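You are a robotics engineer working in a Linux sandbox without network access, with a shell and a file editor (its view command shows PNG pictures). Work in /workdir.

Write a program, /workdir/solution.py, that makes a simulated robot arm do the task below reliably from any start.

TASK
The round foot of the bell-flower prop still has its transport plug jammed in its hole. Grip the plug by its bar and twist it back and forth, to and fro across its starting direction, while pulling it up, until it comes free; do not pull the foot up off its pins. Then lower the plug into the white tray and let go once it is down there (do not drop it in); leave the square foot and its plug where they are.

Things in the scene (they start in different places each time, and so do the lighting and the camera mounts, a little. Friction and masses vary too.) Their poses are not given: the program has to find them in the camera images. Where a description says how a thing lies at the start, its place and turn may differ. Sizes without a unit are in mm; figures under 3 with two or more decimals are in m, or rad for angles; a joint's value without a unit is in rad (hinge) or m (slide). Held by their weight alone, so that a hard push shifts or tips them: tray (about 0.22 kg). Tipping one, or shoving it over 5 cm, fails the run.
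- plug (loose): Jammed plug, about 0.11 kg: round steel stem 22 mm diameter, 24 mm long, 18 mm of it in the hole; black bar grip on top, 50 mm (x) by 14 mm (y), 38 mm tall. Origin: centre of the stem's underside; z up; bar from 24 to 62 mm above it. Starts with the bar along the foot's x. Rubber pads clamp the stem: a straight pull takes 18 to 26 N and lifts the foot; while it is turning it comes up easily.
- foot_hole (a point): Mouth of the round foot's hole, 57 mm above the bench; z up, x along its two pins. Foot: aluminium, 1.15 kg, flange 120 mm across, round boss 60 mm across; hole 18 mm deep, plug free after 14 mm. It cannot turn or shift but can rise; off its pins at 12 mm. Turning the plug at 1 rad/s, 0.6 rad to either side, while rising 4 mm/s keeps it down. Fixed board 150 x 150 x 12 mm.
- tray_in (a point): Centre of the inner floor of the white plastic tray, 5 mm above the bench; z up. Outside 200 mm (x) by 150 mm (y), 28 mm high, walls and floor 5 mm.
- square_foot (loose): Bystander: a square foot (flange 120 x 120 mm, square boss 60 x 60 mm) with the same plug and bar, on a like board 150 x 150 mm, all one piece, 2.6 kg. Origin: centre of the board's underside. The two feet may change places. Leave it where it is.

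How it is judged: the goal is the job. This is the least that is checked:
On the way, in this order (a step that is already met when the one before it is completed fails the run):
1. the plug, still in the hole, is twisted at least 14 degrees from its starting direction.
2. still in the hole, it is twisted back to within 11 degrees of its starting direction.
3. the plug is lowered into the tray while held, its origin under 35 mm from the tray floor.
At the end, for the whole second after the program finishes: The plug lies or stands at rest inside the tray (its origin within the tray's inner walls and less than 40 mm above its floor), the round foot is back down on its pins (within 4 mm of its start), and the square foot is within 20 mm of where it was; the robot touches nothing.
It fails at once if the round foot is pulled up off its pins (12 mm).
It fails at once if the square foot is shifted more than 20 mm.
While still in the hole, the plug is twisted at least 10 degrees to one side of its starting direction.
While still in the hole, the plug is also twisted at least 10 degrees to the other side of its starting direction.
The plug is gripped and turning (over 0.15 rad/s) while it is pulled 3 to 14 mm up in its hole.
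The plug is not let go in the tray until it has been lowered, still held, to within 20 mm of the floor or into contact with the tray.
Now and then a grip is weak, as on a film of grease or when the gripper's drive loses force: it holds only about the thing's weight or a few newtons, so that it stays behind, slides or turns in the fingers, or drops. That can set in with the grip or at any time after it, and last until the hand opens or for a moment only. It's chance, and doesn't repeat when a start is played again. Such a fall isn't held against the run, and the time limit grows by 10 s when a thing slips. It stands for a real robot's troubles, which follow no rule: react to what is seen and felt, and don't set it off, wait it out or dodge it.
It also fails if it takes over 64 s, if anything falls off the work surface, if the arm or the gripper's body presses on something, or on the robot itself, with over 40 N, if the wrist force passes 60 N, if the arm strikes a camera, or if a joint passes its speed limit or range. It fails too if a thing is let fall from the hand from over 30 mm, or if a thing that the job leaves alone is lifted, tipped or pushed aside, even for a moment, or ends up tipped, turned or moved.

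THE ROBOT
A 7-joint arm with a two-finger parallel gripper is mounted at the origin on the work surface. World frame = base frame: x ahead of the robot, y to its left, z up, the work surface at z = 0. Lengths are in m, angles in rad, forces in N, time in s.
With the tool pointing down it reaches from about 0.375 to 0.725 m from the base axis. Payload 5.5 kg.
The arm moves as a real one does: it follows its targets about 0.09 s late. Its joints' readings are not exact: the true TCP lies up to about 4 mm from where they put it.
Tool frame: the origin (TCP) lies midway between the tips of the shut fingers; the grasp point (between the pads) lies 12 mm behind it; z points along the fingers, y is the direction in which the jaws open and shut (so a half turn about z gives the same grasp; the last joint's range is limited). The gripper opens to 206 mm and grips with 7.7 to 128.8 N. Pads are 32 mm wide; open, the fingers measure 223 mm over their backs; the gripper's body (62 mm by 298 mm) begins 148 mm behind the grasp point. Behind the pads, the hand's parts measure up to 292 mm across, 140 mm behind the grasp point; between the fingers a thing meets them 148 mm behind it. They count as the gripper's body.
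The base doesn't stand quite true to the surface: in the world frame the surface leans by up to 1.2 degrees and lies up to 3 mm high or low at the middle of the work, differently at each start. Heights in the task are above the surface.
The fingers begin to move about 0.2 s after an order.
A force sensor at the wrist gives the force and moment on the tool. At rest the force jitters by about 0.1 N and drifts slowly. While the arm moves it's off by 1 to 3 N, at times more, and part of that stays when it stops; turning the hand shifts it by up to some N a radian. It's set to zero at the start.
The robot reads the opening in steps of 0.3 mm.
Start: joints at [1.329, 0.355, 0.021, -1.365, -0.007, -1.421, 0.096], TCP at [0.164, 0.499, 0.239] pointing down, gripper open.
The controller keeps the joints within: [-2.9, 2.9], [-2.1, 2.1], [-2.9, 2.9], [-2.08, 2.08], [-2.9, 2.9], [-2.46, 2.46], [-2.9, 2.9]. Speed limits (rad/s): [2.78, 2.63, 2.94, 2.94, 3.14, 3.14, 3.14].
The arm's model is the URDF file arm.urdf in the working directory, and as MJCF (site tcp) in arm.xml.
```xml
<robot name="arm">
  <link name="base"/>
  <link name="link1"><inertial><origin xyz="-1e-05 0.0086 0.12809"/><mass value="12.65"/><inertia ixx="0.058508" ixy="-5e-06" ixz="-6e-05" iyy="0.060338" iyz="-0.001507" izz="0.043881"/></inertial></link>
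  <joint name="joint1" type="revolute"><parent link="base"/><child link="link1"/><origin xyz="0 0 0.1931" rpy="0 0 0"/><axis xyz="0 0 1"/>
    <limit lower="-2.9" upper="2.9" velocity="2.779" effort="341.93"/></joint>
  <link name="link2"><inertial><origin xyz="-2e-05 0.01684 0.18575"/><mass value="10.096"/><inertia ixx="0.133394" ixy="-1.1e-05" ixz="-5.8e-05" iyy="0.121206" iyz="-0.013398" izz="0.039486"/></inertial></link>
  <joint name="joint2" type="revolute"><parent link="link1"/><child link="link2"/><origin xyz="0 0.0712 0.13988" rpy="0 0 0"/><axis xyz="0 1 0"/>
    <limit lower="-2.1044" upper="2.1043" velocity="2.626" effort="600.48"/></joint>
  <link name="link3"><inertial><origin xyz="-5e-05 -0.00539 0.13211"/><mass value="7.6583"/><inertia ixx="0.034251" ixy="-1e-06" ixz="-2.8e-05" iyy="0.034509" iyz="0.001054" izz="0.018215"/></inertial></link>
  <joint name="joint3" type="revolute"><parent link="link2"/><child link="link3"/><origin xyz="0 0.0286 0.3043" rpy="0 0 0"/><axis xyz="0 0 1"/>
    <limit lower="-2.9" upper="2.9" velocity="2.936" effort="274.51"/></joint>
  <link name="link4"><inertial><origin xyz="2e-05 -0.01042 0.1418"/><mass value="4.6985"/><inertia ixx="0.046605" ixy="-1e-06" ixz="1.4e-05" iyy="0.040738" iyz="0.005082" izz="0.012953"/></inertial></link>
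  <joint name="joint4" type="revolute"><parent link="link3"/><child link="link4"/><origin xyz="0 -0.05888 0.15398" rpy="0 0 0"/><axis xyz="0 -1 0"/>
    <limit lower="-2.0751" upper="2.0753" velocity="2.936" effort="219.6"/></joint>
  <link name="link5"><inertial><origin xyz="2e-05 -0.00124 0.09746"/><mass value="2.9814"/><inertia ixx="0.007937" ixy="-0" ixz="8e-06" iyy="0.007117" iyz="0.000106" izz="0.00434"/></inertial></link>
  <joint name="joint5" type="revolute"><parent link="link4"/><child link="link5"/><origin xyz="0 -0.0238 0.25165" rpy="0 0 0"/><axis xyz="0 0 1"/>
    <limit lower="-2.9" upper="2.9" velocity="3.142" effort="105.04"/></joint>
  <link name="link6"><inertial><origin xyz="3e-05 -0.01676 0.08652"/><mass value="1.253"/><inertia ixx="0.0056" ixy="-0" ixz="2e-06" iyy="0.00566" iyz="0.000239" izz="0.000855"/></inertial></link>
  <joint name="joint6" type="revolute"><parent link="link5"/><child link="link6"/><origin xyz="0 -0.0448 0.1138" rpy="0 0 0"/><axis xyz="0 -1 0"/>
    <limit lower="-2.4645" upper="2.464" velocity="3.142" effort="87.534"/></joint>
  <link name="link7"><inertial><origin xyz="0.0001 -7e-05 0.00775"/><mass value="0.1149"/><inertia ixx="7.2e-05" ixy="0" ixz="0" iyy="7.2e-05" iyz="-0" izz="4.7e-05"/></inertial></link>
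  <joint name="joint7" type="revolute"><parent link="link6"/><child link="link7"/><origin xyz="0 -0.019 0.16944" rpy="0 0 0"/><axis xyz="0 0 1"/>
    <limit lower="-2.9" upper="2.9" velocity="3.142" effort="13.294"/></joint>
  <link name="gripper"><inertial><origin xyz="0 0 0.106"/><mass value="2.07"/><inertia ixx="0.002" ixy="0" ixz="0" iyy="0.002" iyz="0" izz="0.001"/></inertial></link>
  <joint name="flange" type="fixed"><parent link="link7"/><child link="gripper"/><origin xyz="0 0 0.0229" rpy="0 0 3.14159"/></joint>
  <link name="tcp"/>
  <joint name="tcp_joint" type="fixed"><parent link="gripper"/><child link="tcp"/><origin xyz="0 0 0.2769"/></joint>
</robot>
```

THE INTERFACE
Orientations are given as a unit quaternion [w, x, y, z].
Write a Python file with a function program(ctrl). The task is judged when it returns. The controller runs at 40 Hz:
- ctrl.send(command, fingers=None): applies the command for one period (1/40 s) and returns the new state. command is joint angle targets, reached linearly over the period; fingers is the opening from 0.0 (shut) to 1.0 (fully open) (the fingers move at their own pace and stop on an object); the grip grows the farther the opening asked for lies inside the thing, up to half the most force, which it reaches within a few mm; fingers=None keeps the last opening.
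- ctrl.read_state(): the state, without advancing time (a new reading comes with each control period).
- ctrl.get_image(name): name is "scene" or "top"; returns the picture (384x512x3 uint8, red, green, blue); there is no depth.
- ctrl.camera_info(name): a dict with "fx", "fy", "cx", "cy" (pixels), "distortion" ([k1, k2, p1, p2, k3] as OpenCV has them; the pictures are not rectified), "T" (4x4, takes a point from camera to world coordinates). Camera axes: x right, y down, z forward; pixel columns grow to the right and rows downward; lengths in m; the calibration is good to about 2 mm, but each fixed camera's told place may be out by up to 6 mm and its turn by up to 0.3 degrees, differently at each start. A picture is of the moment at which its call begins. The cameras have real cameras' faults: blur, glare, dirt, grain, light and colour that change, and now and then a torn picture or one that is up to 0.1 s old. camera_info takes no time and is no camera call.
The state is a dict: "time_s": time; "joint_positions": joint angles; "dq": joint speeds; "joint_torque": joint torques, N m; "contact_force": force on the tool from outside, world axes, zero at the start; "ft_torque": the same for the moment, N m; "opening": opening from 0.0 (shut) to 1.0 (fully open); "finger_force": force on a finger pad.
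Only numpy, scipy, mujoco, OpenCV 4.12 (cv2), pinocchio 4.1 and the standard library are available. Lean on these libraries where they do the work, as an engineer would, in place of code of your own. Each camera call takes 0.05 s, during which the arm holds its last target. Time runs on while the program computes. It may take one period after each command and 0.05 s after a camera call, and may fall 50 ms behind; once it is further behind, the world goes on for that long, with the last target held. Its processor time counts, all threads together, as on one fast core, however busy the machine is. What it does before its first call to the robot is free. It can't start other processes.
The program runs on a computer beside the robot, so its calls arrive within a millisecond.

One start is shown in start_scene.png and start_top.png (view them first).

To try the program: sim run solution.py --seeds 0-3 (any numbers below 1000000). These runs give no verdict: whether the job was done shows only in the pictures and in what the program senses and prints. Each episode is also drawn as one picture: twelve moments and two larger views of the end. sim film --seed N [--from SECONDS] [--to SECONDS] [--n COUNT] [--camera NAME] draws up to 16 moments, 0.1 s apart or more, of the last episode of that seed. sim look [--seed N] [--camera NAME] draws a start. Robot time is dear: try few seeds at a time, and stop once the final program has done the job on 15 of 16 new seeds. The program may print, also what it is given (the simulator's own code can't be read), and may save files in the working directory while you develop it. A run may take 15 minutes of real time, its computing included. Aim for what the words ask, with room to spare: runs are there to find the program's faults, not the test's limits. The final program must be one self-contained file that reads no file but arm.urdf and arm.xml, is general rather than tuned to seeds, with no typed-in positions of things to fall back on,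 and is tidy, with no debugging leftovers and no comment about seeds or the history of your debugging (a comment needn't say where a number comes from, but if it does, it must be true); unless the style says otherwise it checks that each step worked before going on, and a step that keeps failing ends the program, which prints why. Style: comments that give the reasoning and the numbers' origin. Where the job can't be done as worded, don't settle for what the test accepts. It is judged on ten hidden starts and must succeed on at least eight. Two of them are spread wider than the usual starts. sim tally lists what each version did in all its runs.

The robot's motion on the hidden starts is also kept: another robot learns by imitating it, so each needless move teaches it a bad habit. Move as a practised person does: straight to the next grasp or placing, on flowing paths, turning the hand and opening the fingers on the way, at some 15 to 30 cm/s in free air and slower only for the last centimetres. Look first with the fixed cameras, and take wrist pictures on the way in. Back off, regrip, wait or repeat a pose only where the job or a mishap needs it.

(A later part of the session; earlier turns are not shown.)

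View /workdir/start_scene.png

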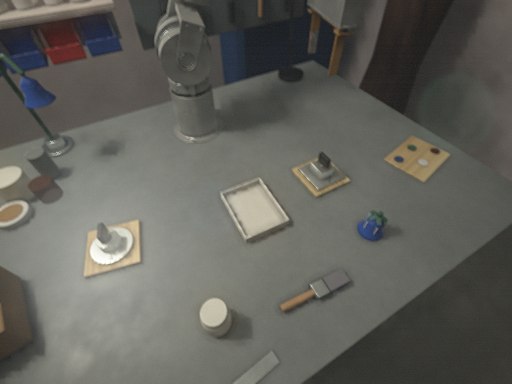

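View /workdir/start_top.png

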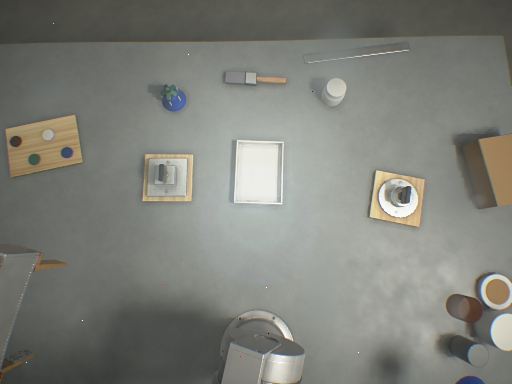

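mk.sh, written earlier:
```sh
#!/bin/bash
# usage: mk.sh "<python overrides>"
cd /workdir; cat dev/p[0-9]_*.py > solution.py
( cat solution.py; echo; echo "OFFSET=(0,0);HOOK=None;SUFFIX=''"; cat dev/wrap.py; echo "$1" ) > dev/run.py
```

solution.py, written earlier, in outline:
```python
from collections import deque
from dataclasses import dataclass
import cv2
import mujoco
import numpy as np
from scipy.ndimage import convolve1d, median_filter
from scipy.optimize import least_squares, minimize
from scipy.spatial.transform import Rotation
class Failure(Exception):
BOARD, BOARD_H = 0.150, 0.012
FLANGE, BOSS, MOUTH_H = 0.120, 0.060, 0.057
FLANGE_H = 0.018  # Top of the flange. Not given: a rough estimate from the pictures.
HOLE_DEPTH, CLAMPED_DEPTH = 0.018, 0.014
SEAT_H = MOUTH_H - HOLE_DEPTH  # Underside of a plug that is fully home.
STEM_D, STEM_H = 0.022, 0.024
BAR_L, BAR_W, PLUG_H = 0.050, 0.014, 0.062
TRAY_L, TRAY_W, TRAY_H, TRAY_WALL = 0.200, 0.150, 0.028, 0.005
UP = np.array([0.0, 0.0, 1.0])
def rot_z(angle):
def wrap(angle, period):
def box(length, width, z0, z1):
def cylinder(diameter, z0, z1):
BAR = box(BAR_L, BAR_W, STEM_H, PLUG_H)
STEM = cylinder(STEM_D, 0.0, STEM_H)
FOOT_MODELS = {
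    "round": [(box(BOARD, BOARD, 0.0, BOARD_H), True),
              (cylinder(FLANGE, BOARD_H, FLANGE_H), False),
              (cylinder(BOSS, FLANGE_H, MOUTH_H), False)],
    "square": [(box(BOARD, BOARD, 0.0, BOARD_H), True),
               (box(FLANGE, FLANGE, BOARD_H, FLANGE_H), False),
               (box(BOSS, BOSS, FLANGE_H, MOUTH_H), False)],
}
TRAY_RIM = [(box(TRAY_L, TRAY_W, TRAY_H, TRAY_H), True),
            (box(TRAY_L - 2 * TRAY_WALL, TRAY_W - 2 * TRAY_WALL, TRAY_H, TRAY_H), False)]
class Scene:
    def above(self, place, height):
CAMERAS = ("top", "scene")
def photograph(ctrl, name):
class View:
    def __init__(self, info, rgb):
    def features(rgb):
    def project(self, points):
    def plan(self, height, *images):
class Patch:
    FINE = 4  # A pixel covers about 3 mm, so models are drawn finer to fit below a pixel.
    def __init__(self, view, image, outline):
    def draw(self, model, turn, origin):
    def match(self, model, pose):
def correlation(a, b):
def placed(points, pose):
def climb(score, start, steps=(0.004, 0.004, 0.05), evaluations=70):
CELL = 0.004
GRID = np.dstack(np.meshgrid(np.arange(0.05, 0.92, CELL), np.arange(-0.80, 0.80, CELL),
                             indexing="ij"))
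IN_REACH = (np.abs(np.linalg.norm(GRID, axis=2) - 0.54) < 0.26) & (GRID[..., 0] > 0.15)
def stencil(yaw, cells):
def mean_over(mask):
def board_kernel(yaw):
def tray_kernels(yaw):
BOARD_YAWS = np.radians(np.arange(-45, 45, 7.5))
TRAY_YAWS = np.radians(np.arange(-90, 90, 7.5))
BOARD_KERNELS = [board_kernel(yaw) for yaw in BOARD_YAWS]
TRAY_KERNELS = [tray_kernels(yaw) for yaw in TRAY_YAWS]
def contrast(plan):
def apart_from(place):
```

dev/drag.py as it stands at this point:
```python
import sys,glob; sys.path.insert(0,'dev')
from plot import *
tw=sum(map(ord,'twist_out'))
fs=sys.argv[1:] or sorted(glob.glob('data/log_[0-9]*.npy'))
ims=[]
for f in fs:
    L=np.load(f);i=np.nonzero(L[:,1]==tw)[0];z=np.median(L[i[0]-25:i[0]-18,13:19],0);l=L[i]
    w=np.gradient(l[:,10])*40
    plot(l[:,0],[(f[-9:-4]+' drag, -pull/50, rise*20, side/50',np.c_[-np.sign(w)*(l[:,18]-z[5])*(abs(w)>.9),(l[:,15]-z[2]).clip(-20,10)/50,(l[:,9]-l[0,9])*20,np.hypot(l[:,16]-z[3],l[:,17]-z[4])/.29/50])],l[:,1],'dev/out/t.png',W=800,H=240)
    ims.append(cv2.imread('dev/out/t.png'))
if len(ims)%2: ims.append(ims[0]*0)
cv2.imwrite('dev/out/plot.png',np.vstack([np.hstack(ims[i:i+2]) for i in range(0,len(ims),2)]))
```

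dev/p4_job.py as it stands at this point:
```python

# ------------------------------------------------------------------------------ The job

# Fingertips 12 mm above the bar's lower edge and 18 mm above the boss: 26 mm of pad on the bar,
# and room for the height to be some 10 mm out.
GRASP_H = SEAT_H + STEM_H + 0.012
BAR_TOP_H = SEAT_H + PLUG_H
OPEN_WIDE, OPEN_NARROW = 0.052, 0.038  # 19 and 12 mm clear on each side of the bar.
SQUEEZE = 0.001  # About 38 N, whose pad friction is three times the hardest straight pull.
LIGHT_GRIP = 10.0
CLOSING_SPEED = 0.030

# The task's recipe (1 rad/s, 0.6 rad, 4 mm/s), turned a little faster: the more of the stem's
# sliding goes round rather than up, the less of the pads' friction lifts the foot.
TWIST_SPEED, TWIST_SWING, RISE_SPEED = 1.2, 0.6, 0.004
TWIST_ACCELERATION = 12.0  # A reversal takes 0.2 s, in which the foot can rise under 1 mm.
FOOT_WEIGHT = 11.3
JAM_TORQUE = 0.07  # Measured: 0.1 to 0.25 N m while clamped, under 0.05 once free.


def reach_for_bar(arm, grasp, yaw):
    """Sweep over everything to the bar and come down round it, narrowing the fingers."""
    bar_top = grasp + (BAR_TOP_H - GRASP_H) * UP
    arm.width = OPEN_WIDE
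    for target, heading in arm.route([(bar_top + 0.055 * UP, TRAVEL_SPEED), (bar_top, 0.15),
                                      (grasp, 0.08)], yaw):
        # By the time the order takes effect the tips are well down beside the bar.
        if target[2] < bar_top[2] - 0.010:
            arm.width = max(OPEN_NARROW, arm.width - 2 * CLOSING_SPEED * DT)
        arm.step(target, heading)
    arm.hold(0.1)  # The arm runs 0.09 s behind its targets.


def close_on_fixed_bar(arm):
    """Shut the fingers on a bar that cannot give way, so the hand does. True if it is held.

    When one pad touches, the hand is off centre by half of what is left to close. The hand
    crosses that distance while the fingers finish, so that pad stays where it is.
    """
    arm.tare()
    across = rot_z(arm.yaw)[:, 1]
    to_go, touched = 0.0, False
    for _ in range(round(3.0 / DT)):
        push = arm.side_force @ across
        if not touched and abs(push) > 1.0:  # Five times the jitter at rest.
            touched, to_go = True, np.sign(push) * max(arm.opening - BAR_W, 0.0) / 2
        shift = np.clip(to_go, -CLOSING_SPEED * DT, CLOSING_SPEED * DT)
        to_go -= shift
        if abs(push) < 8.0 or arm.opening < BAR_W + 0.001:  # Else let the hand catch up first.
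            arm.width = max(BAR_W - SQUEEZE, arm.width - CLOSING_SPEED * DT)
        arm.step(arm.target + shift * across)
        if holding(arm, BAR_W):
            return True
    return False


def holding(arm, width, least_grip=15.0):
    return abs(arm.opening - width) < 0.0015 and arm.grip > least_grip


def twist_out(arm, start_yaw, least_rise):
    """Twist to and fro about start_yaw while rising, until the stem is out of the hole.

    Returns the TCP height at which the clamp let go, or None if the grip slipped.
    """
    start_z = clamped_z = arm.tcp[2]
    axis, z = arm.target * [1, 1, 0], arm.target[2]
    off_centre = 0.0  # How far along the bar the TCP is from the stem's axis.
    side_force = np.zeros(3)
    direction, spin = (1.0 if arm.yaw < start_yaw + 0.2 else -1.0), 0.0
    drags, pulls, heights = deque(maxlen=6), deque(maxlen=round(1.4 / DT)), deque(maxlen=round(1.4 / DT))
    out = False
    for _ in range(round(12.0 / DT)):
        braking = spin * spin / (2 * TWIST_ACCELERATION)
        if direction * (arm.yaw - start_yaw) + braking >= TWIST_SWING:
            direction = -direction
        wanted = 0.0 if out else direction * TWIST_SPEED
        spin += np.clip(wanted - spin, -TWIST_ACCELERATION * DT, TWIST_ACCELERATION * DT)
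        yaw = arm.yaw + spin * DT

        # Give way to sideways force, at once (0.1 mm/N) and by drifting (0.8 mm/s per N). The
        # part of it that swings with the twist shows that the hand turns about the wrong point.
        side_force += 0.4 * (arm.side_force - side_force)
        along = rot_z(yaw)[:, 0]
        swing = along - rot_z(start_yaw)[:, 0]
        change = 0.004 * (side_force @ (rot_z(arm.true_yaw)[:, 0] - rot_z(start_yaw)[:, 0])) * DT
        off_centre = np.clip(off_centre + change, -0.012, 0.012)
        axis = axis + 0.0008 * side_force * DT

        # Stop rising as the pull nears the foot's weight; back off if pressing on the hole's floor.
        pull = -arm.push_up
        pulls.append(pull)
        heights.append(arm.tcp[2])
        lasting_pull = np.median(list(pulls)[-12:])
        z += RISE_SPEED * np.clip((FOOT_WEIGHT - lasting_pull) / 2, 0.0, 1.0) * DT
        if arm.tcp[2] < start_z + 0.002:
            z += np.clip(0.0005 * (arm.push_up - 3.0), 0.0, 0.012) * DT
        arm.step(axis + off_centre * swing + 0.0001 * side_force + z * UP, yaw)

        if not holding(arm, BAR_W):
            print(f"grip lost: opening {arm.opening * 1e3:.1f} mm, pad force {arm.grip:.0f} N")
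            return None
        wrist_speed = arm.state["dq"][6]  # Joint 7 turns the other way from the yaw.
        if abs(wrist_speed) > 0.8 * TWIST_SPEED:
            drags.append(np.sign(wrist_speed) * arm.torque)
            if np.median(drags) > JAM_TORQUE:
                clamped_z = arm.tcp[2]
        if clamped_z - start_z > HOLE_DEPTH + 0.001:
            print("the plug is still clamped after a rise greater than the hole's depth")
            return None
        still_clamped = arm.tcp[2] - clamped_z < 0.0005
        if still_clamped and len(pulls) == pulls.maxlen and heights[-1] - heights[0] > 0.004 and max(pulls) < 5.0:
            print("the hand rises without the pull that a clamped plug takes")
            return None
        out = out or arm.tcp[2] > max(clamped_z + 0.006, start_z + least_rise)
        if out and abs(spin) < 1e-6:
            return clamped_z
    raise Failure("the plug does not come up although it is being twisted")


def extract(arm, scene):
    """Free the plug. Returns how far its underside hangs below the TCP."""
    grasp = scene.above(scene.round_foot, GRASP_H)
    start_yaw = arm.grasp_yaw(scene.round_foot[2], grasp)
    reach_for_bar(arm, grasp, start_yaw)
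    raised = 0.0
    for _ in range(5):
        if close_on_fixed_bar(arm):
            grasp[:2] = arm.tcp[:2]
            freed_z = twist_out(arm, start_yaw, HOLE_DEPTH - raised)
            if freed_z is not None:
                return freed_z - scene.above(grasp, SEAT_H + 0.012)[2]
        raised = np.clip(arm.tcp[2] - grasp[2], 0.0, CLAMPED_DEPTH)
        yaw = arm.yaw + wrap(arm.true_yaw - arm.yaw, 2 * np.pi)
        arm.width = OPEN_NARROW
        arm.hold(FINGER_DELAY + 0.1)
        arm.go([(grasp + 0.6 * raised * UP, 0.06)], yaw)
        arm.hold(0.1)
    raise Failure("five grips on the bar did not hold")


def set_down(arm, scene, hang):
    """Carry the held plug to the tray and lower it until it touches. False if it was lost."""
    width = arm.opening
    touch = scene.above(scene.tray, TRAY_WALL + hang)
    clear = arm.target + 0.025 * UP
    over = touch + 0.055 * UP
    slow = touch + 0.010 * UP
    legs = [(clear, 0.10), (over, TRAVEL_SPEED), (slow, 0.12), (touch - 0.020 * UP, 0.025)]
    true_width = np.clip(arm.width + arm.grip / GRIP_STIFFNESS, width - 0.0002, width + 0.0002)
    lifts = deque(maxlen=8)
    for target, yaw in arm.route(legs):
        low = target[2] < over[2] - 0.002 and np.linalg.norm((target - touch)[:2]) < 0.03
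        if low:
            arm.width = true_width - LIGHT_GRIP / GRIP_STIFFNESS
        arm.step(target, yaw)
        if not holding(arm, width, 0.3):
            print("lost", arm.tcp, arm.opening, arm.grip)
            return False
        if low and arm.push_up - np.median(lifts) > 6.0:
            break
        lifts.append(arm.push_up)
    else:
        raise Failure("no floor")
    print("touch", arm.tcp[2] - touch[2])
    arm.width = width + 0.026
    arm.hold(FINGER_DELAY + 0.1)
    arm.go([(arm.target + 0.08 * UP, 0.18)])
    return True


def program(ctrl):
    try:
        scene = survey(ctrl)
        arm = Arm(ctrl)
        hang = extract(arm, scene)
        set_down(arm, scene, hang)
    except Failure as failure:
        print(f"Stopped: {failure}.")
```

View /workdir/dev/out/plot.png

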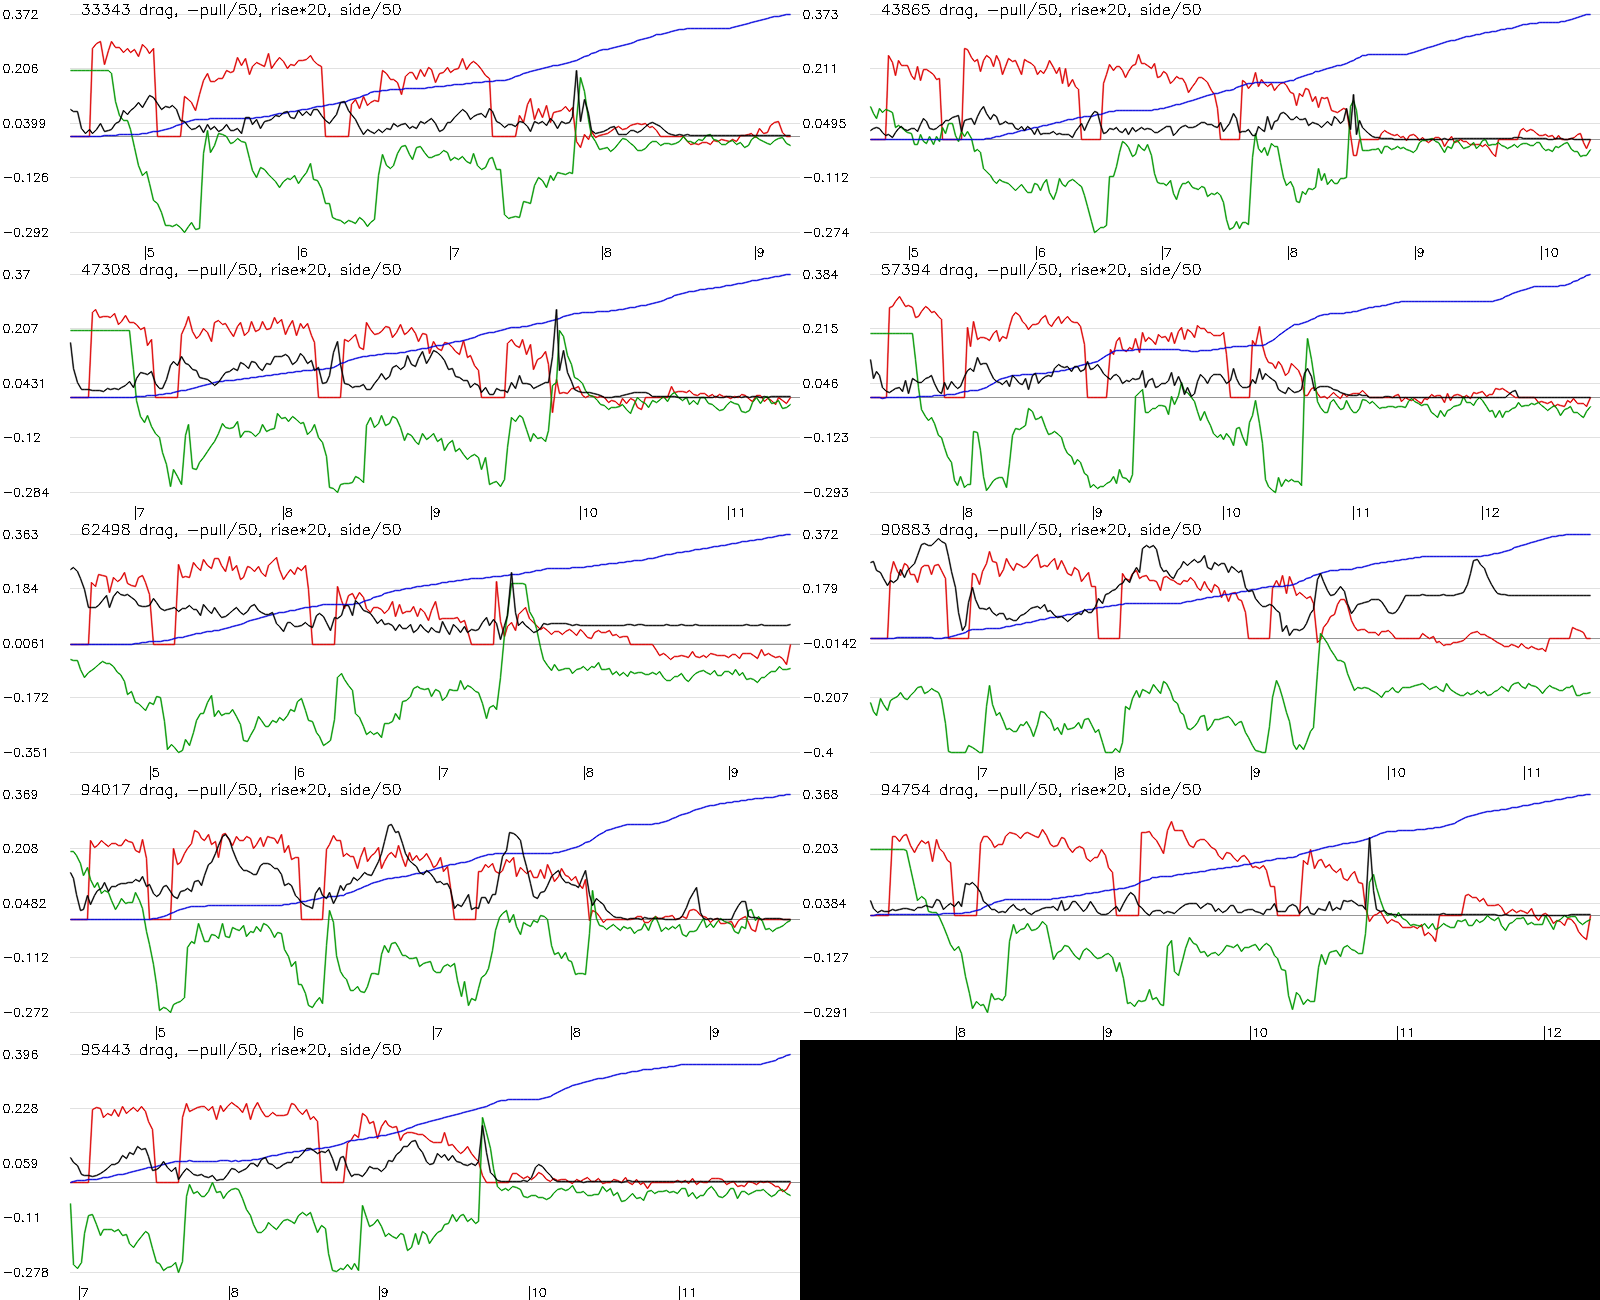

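```bash
cd /workdir; python3 - <<'E'
import numpy as np,glob
tw=sum(map(ord,'twist_out'))
print([np.median((L:=np.load(f))[L[:,1]==tw,12]).round(1).item() for f in glob.glob('data/log_[0-9]*.npy')])
p='dev/p4_job.py';s=open(p).read()
s=s.replace("SQUEEZE = 0.001 ","SQUEEZE = 0.0006 ").replace("least_grip=15.0","least_grip=10.0")
s=s.replace("arm.step(arm.target + shift * across)","arm.step(arm.target + shift * across + 0.003 * DT * UP)")
s=s.replace("GRASP_H = SEAT_H + STEM_H + 0.012","GRASP_H = SEAT_H + STEM_H + 0.010")
s=s.replace("        z += RISE_SPEED * np.clip(","        loose = len(drags) == drags.maxlen and max(drags) < JAM_TORQUE and arm.tcp[2] > clamped_z + 0.0005\n        z += (3 if loose else 1) * RISE_SPEED * np.clip(")
s=s.replace("clear = arm.target + 0.025 * UP","clear = arm.target + 0.040 * UP").replace("(clear, 0.10)","(clear, 0.12)")
s=s.replace("low = target[2] < over[2] - 0.002 and np.linalg.norm((target - touch)[:2]) < 0.03","low = target[2] < touch[2] + 0.028")
s=s.replace("        set_down(arm, scene, hang)\n","""        if not set_down(arm, scene, hang):
            arm.go([(arm.target + 0.06 * UP, 0.2), (arm.home, TRAVEL_SPEED)], 1.254)
            arm.hold(0.2)
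            [photograph(ctrl, name) for name in CAMERAS]
""")
open(p,'w').write(s)
E
cat > dev/drop.py <<'E'
SUFFIX='_drop'
def HOOK(arm,name):
    if name!='set_down' or _S.get('dropped',0)>8: return
    sc=_S['scene'];f=np.linalg.norm(arm.tcp[:2]-sc.round_foot[:2])/np.linalg.norm(sc.tray[:2]-sc.round_foot[:2])
    n=_S['n']=_S.get('n',0)+1
    when=WHEN[int(abs(sc.tray[1])*1e6)%len(WHEN)]
    if _S.get('dropped') or (n>when if when>=1 else f>when):
        if not _S.get('dropped'): print('INJECTED DROP',when)
        _S['dropped']=_S.get('dropped',0)+1;arm.width=.018;_S['restore']=1
E
dev/mk.sh "WHEN=[1,12,18,.05,.2,.4,.8]
$(cat dev/drop.py)"; sim run dev/run.py --seeds 4-9
```

```text
[38.4, 38.3, 38.4, 38.3, 38.3, 38.3, 38.3, 38.3, 38.3]
seed 4: ran (13.47 s, 0.5 s of it while the program computed)
  peaks (forces smoothed over 0.04 s; joint_speed as a share of its limit): {'wrist_N': 12.8, 'joint_speed': 0.39}
  printed:
    round [ 0.495  0.245 -0.3  ] square [ 0.495 -0.334 -0.446] tray [0.617 0.042 0.183]
    INJECTED DROP 18
    lost [0.50456392 0.23718868 0.1340443 ] 0.015480058365758753 0.0
    key 43865
      reach_for_bar      t 0.8-3.5 side 1 Fz 2 move [ 331.2 -254.  -162.9]
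      close_on_fixed_bar t 3.7-4.7 side 4 Fz 0 move [-0.2  0.6  2. ]
      twist_out          t 4.8-8.5 side 8 Fz 9 move [-0.2 -1.9 19.1] swing -0.58..0.59 minFz -13.4
      set_down           t 8.6-9.2 side 1 Fz 2 move [10.3 -6.7 37.3]
seed 5: ran (18.6 s, 0.5 s of it while the program computed)
  peaks (forces smoothed over 0.04 s; joint_speed as a share of its limit): {'wrist_N': 13.33, 'joint_speed': 0.38}
  printed:
    round [ 0.504 -0.443 -0.15 ] square [ 0.548  0.324 -0.572] tray [ 0.581 -0.032 -0.048]
    INJECTED DROP 1
    lost [ 0.50406368 -0.4395076   0.09004204] 0.015480058365758753 0.0
    key 94754
      reach_for_bar      t 0.8-6.3 side 1 Fz 3 move [ 340.2 -941.7 -171.8]
      close_on_fixed_bar t 6.4-7.4 side 7 Fz 0 move [0.1 2.2 1.3]
      twist_out          t 7.4-11.5 side 11 Fz 7 move [-0.2  0.8 19.2] swing -0.58..0.58 minFz -14.1
      set_down           t 11.6-11.8 side 1 Fz -1 move [-0.2  0.   2.3]
seed 6: ran (13.97 s, 0.5 s of it while the program computed)
  peaks (forces smoothed over 0.04 s; joint_speed as a share of its limit): {'wrist_N': 13.54, 'joint_speed': 0.39}
  printed:
    round [ 0.453  0.276 -0.095] square [ 0.505 -0.319 -0.013] tray [ 0.585  0.042 -0.179]
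    INJECTED DROP 0.2
    lost [0.52334592 0.18053232 0.1223276 ] 0.015480058365758753 0.0
    key 33343
      reach_for_bar      t 0.8-3.4 side 1 Fz 3 move [ 289.9 -223.4 -163.9]
      close_on_fixed_bar t 3.5-4.5 side 5 Fz 0 move [-1.  -0.7  1.7]
      twist_out          t 4.5-8.4 side 8 Fz 6 move [ 0.6 -0.6 19. ] swing -0.58..0.59 minFz -13.4
      set_down           t 8.4-9.5 side 1 Fz 2 move [ 70.4 -93.8  26.9]
seed 7: ran (16.71 s, 0.48 s of it while the program computed)
  peaks (forces smoothed over 0.04 s; joint_speed as a share of its limit): {'wrist_N': 12.86, 'joint_speed': 0.38}
  printed:
    round [ 0.48  -0.273 -0.189] square [0.516 0.372 0.001] tray [ 0.434 -0.073  0.204]
    INJECTED DROP 0.4
    lost [ 0.45409463 -0.1265807   0.10776252] 0.015480058365758753 0.0
    key 47308
      reach_for_bar      t 0.8-5.4 side 1 Fz 2 move [ 315.9 -772.5 -167.3]
      close_on_fixed_bar t 5.5-6.5 side 4 Fz 0 move [-1.3  0.8  1.2]
      twist_out          t 6.6-10.3 side 11 Fz 8 move [ 1.1  1.4 19.2] swing -0.58..0.58 minFz -13.9
      set_down           t 10.3-11.5 side 2 Fz 1 move [-25.6 144.6  15.8]
seed 8: ran (12.97 s, 0.47 s of it while the program computed)
  peaks (forces smoothed over 0.04 s; joint_speed as a share of its limit): {'wrist_N': 12.73, 'joint_speed': 0.38}
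  printed:
    round [0.472 0.383 0.193] square [ 0.52  -0.323  0.052] tray [ 0.442 -0.013 -0.102]
    INJECTED DROP 18
    lost [0.47597383 0.37064026 0.12915673] 0.015480058365758753 0.0
    key 94017
      reach_for_bar      t 0.8-3.2 side 1 Fz 1 move [ 308.3 -116.2 -166.8]
      close_on_fixed_bar t 3.3-4.4 side 6 Fz 0 move [-1.2  2.2  2.4]
      twist_out          t 4.4-8.3 side 14 Fz 11 move [-0.2 -1.3 18.3] swing -0.58..0.58 minFz -13.4
      set_down           t 8.3-9.0 side 1 Fz 2 move [  5.8 -13.4  36.4]
seed 9: ran (18.3 s, 0.6 s of it while the program computed)
  peaks (forces smoothed over 0.04 s; joint_speed as a share of its limit): {'wrist_N': 13.07, 'joint_speed': 0.38}
  printed:
    round [ 0.617 -0.364  0.198] square [0.494 0.326 0.527] tray [ 0.61   0.047 -0.079]
    INJECTED DROP 0.2
    lost [ 0.64338256 -0.21264788  0.12417003] 0.015480058365758753 0.0
    key 57394
      reach_for_bar      t 0.9-6.1 side 1 Fz 3 move [ 453.  -863.7 -163. ]
      close_on_fixed_bar t 6.2-7.3 side 6 Fz -0 move [-0.5  0.7  1.3]
      twist_out          t 7.3-11.2 side 6 Fz -0 move [ 0.3  0.3 18.9] swing -0.58..0.58 minFz -14.9
      set_down           t 11.2-12.4 side 1 Fz 2 move [ 26.4 150.5  28.4]
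seed 4 drawn, picture: /workdir/pics/film_29_4.png
seed 5 drawn, picture: /workdir/pics/film_29_5.png
seed 6 drawn, picture: /workdir/pics/film_29_6.png
seed 7 drawn, picture: /workdir/pics/film_29_7.png
seed 8 drawn, picture: /workdir/pics/film_29_8.png
seed 9 drawn, picture: /workdir/pics/film_29_9.png
6 run
```

```bash
cd /workdir; cat > dev/dropview.py <<'E'
import sys,glob,pickle; sys.path.insert(0,'.')
from solution import *
class Fake:
    def __init__(s,f): d=pickle.load(open(f,'rb'));s.im=list(d['im']);s.info=d['info']
    def camera_info(s,n): return s.info[n]
    def get_image(s,n): m,im=s.im.pop(0);assert m==n;return im
if __name__=='__main__':
  rows=[]
  for f in sorted(glob.glob('data/im_*_drop.pkl')):
    c=Fake(f);sc=survey(c);r=[]
    for v,n in zip(sc.views,CAMERAS):
        rgb=photograph(c,n);l,_=View.features(rgb);d=l-v.light;d-=np.median(d)
        u,w=v.project(np.array([*(sc.round_foot[:2]*.55+sc.tray[:2]*.45),0.02])).astype(int)
        win=np.s_[w-50:w+50,u-70:u+70] if n=='top' else np.s_[w-50:w+50,u-70:u+70]
        r+=[cv2.resize(x,None,fx=3,fy=3,interpolation=cv2.INTER_CUBIC) for x in (rgb[win][...,::-1].clip(0,255).astype('u1'),np.dstack([(128+150*d[win]).clip(0,255).astype('u1')]*3))]
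    rows.append(np.hstack(r));print(f)
  cv2.imwrite('dev/out/drops.png',np.vstack(rows))
E
python3 dev/dropview.py
```

View /workdir/dev/out/drops.png

```text
data/im_33343_drop.pkl
data/im_43865_drop.pkl
data/im_47308_drop.pkl
data/im_57394_drop.pkl
data/im_94017_drop.pkl
data/im_94754_drop.pkl
```

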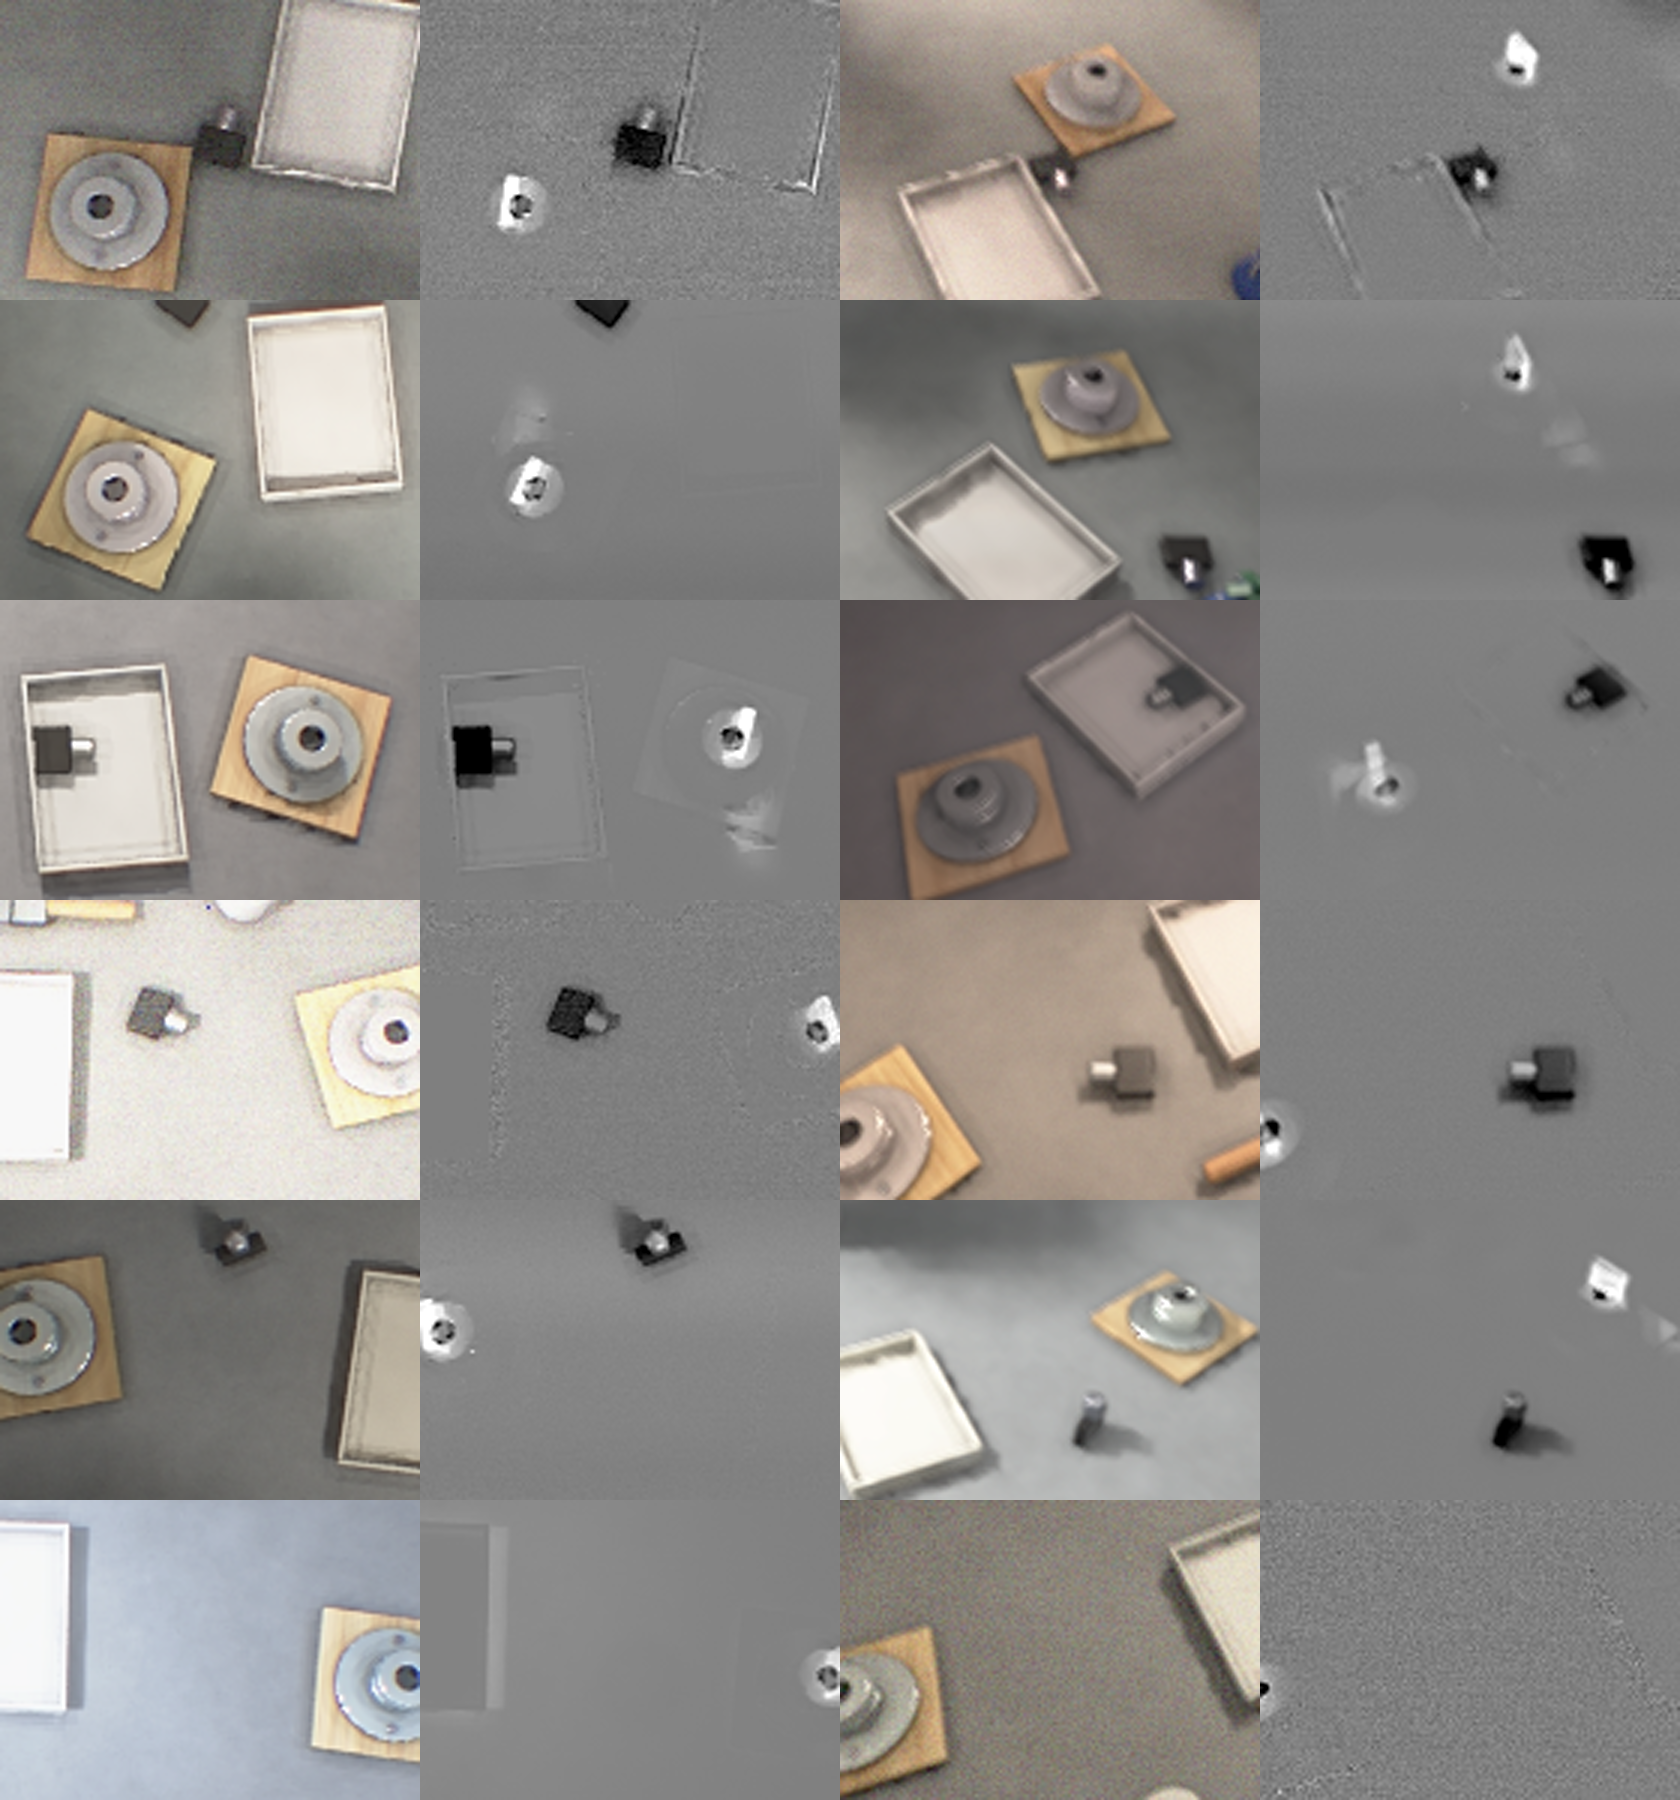

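```bash
cd /workdir; sim film --seed 5 --from 11.5 --to 13 --n 16
```

```text
picture: /workdir/pics/part_0_5.png
```

View /workdir/pics/part_0_5.png

View /workdir/pics/film_29_5.png

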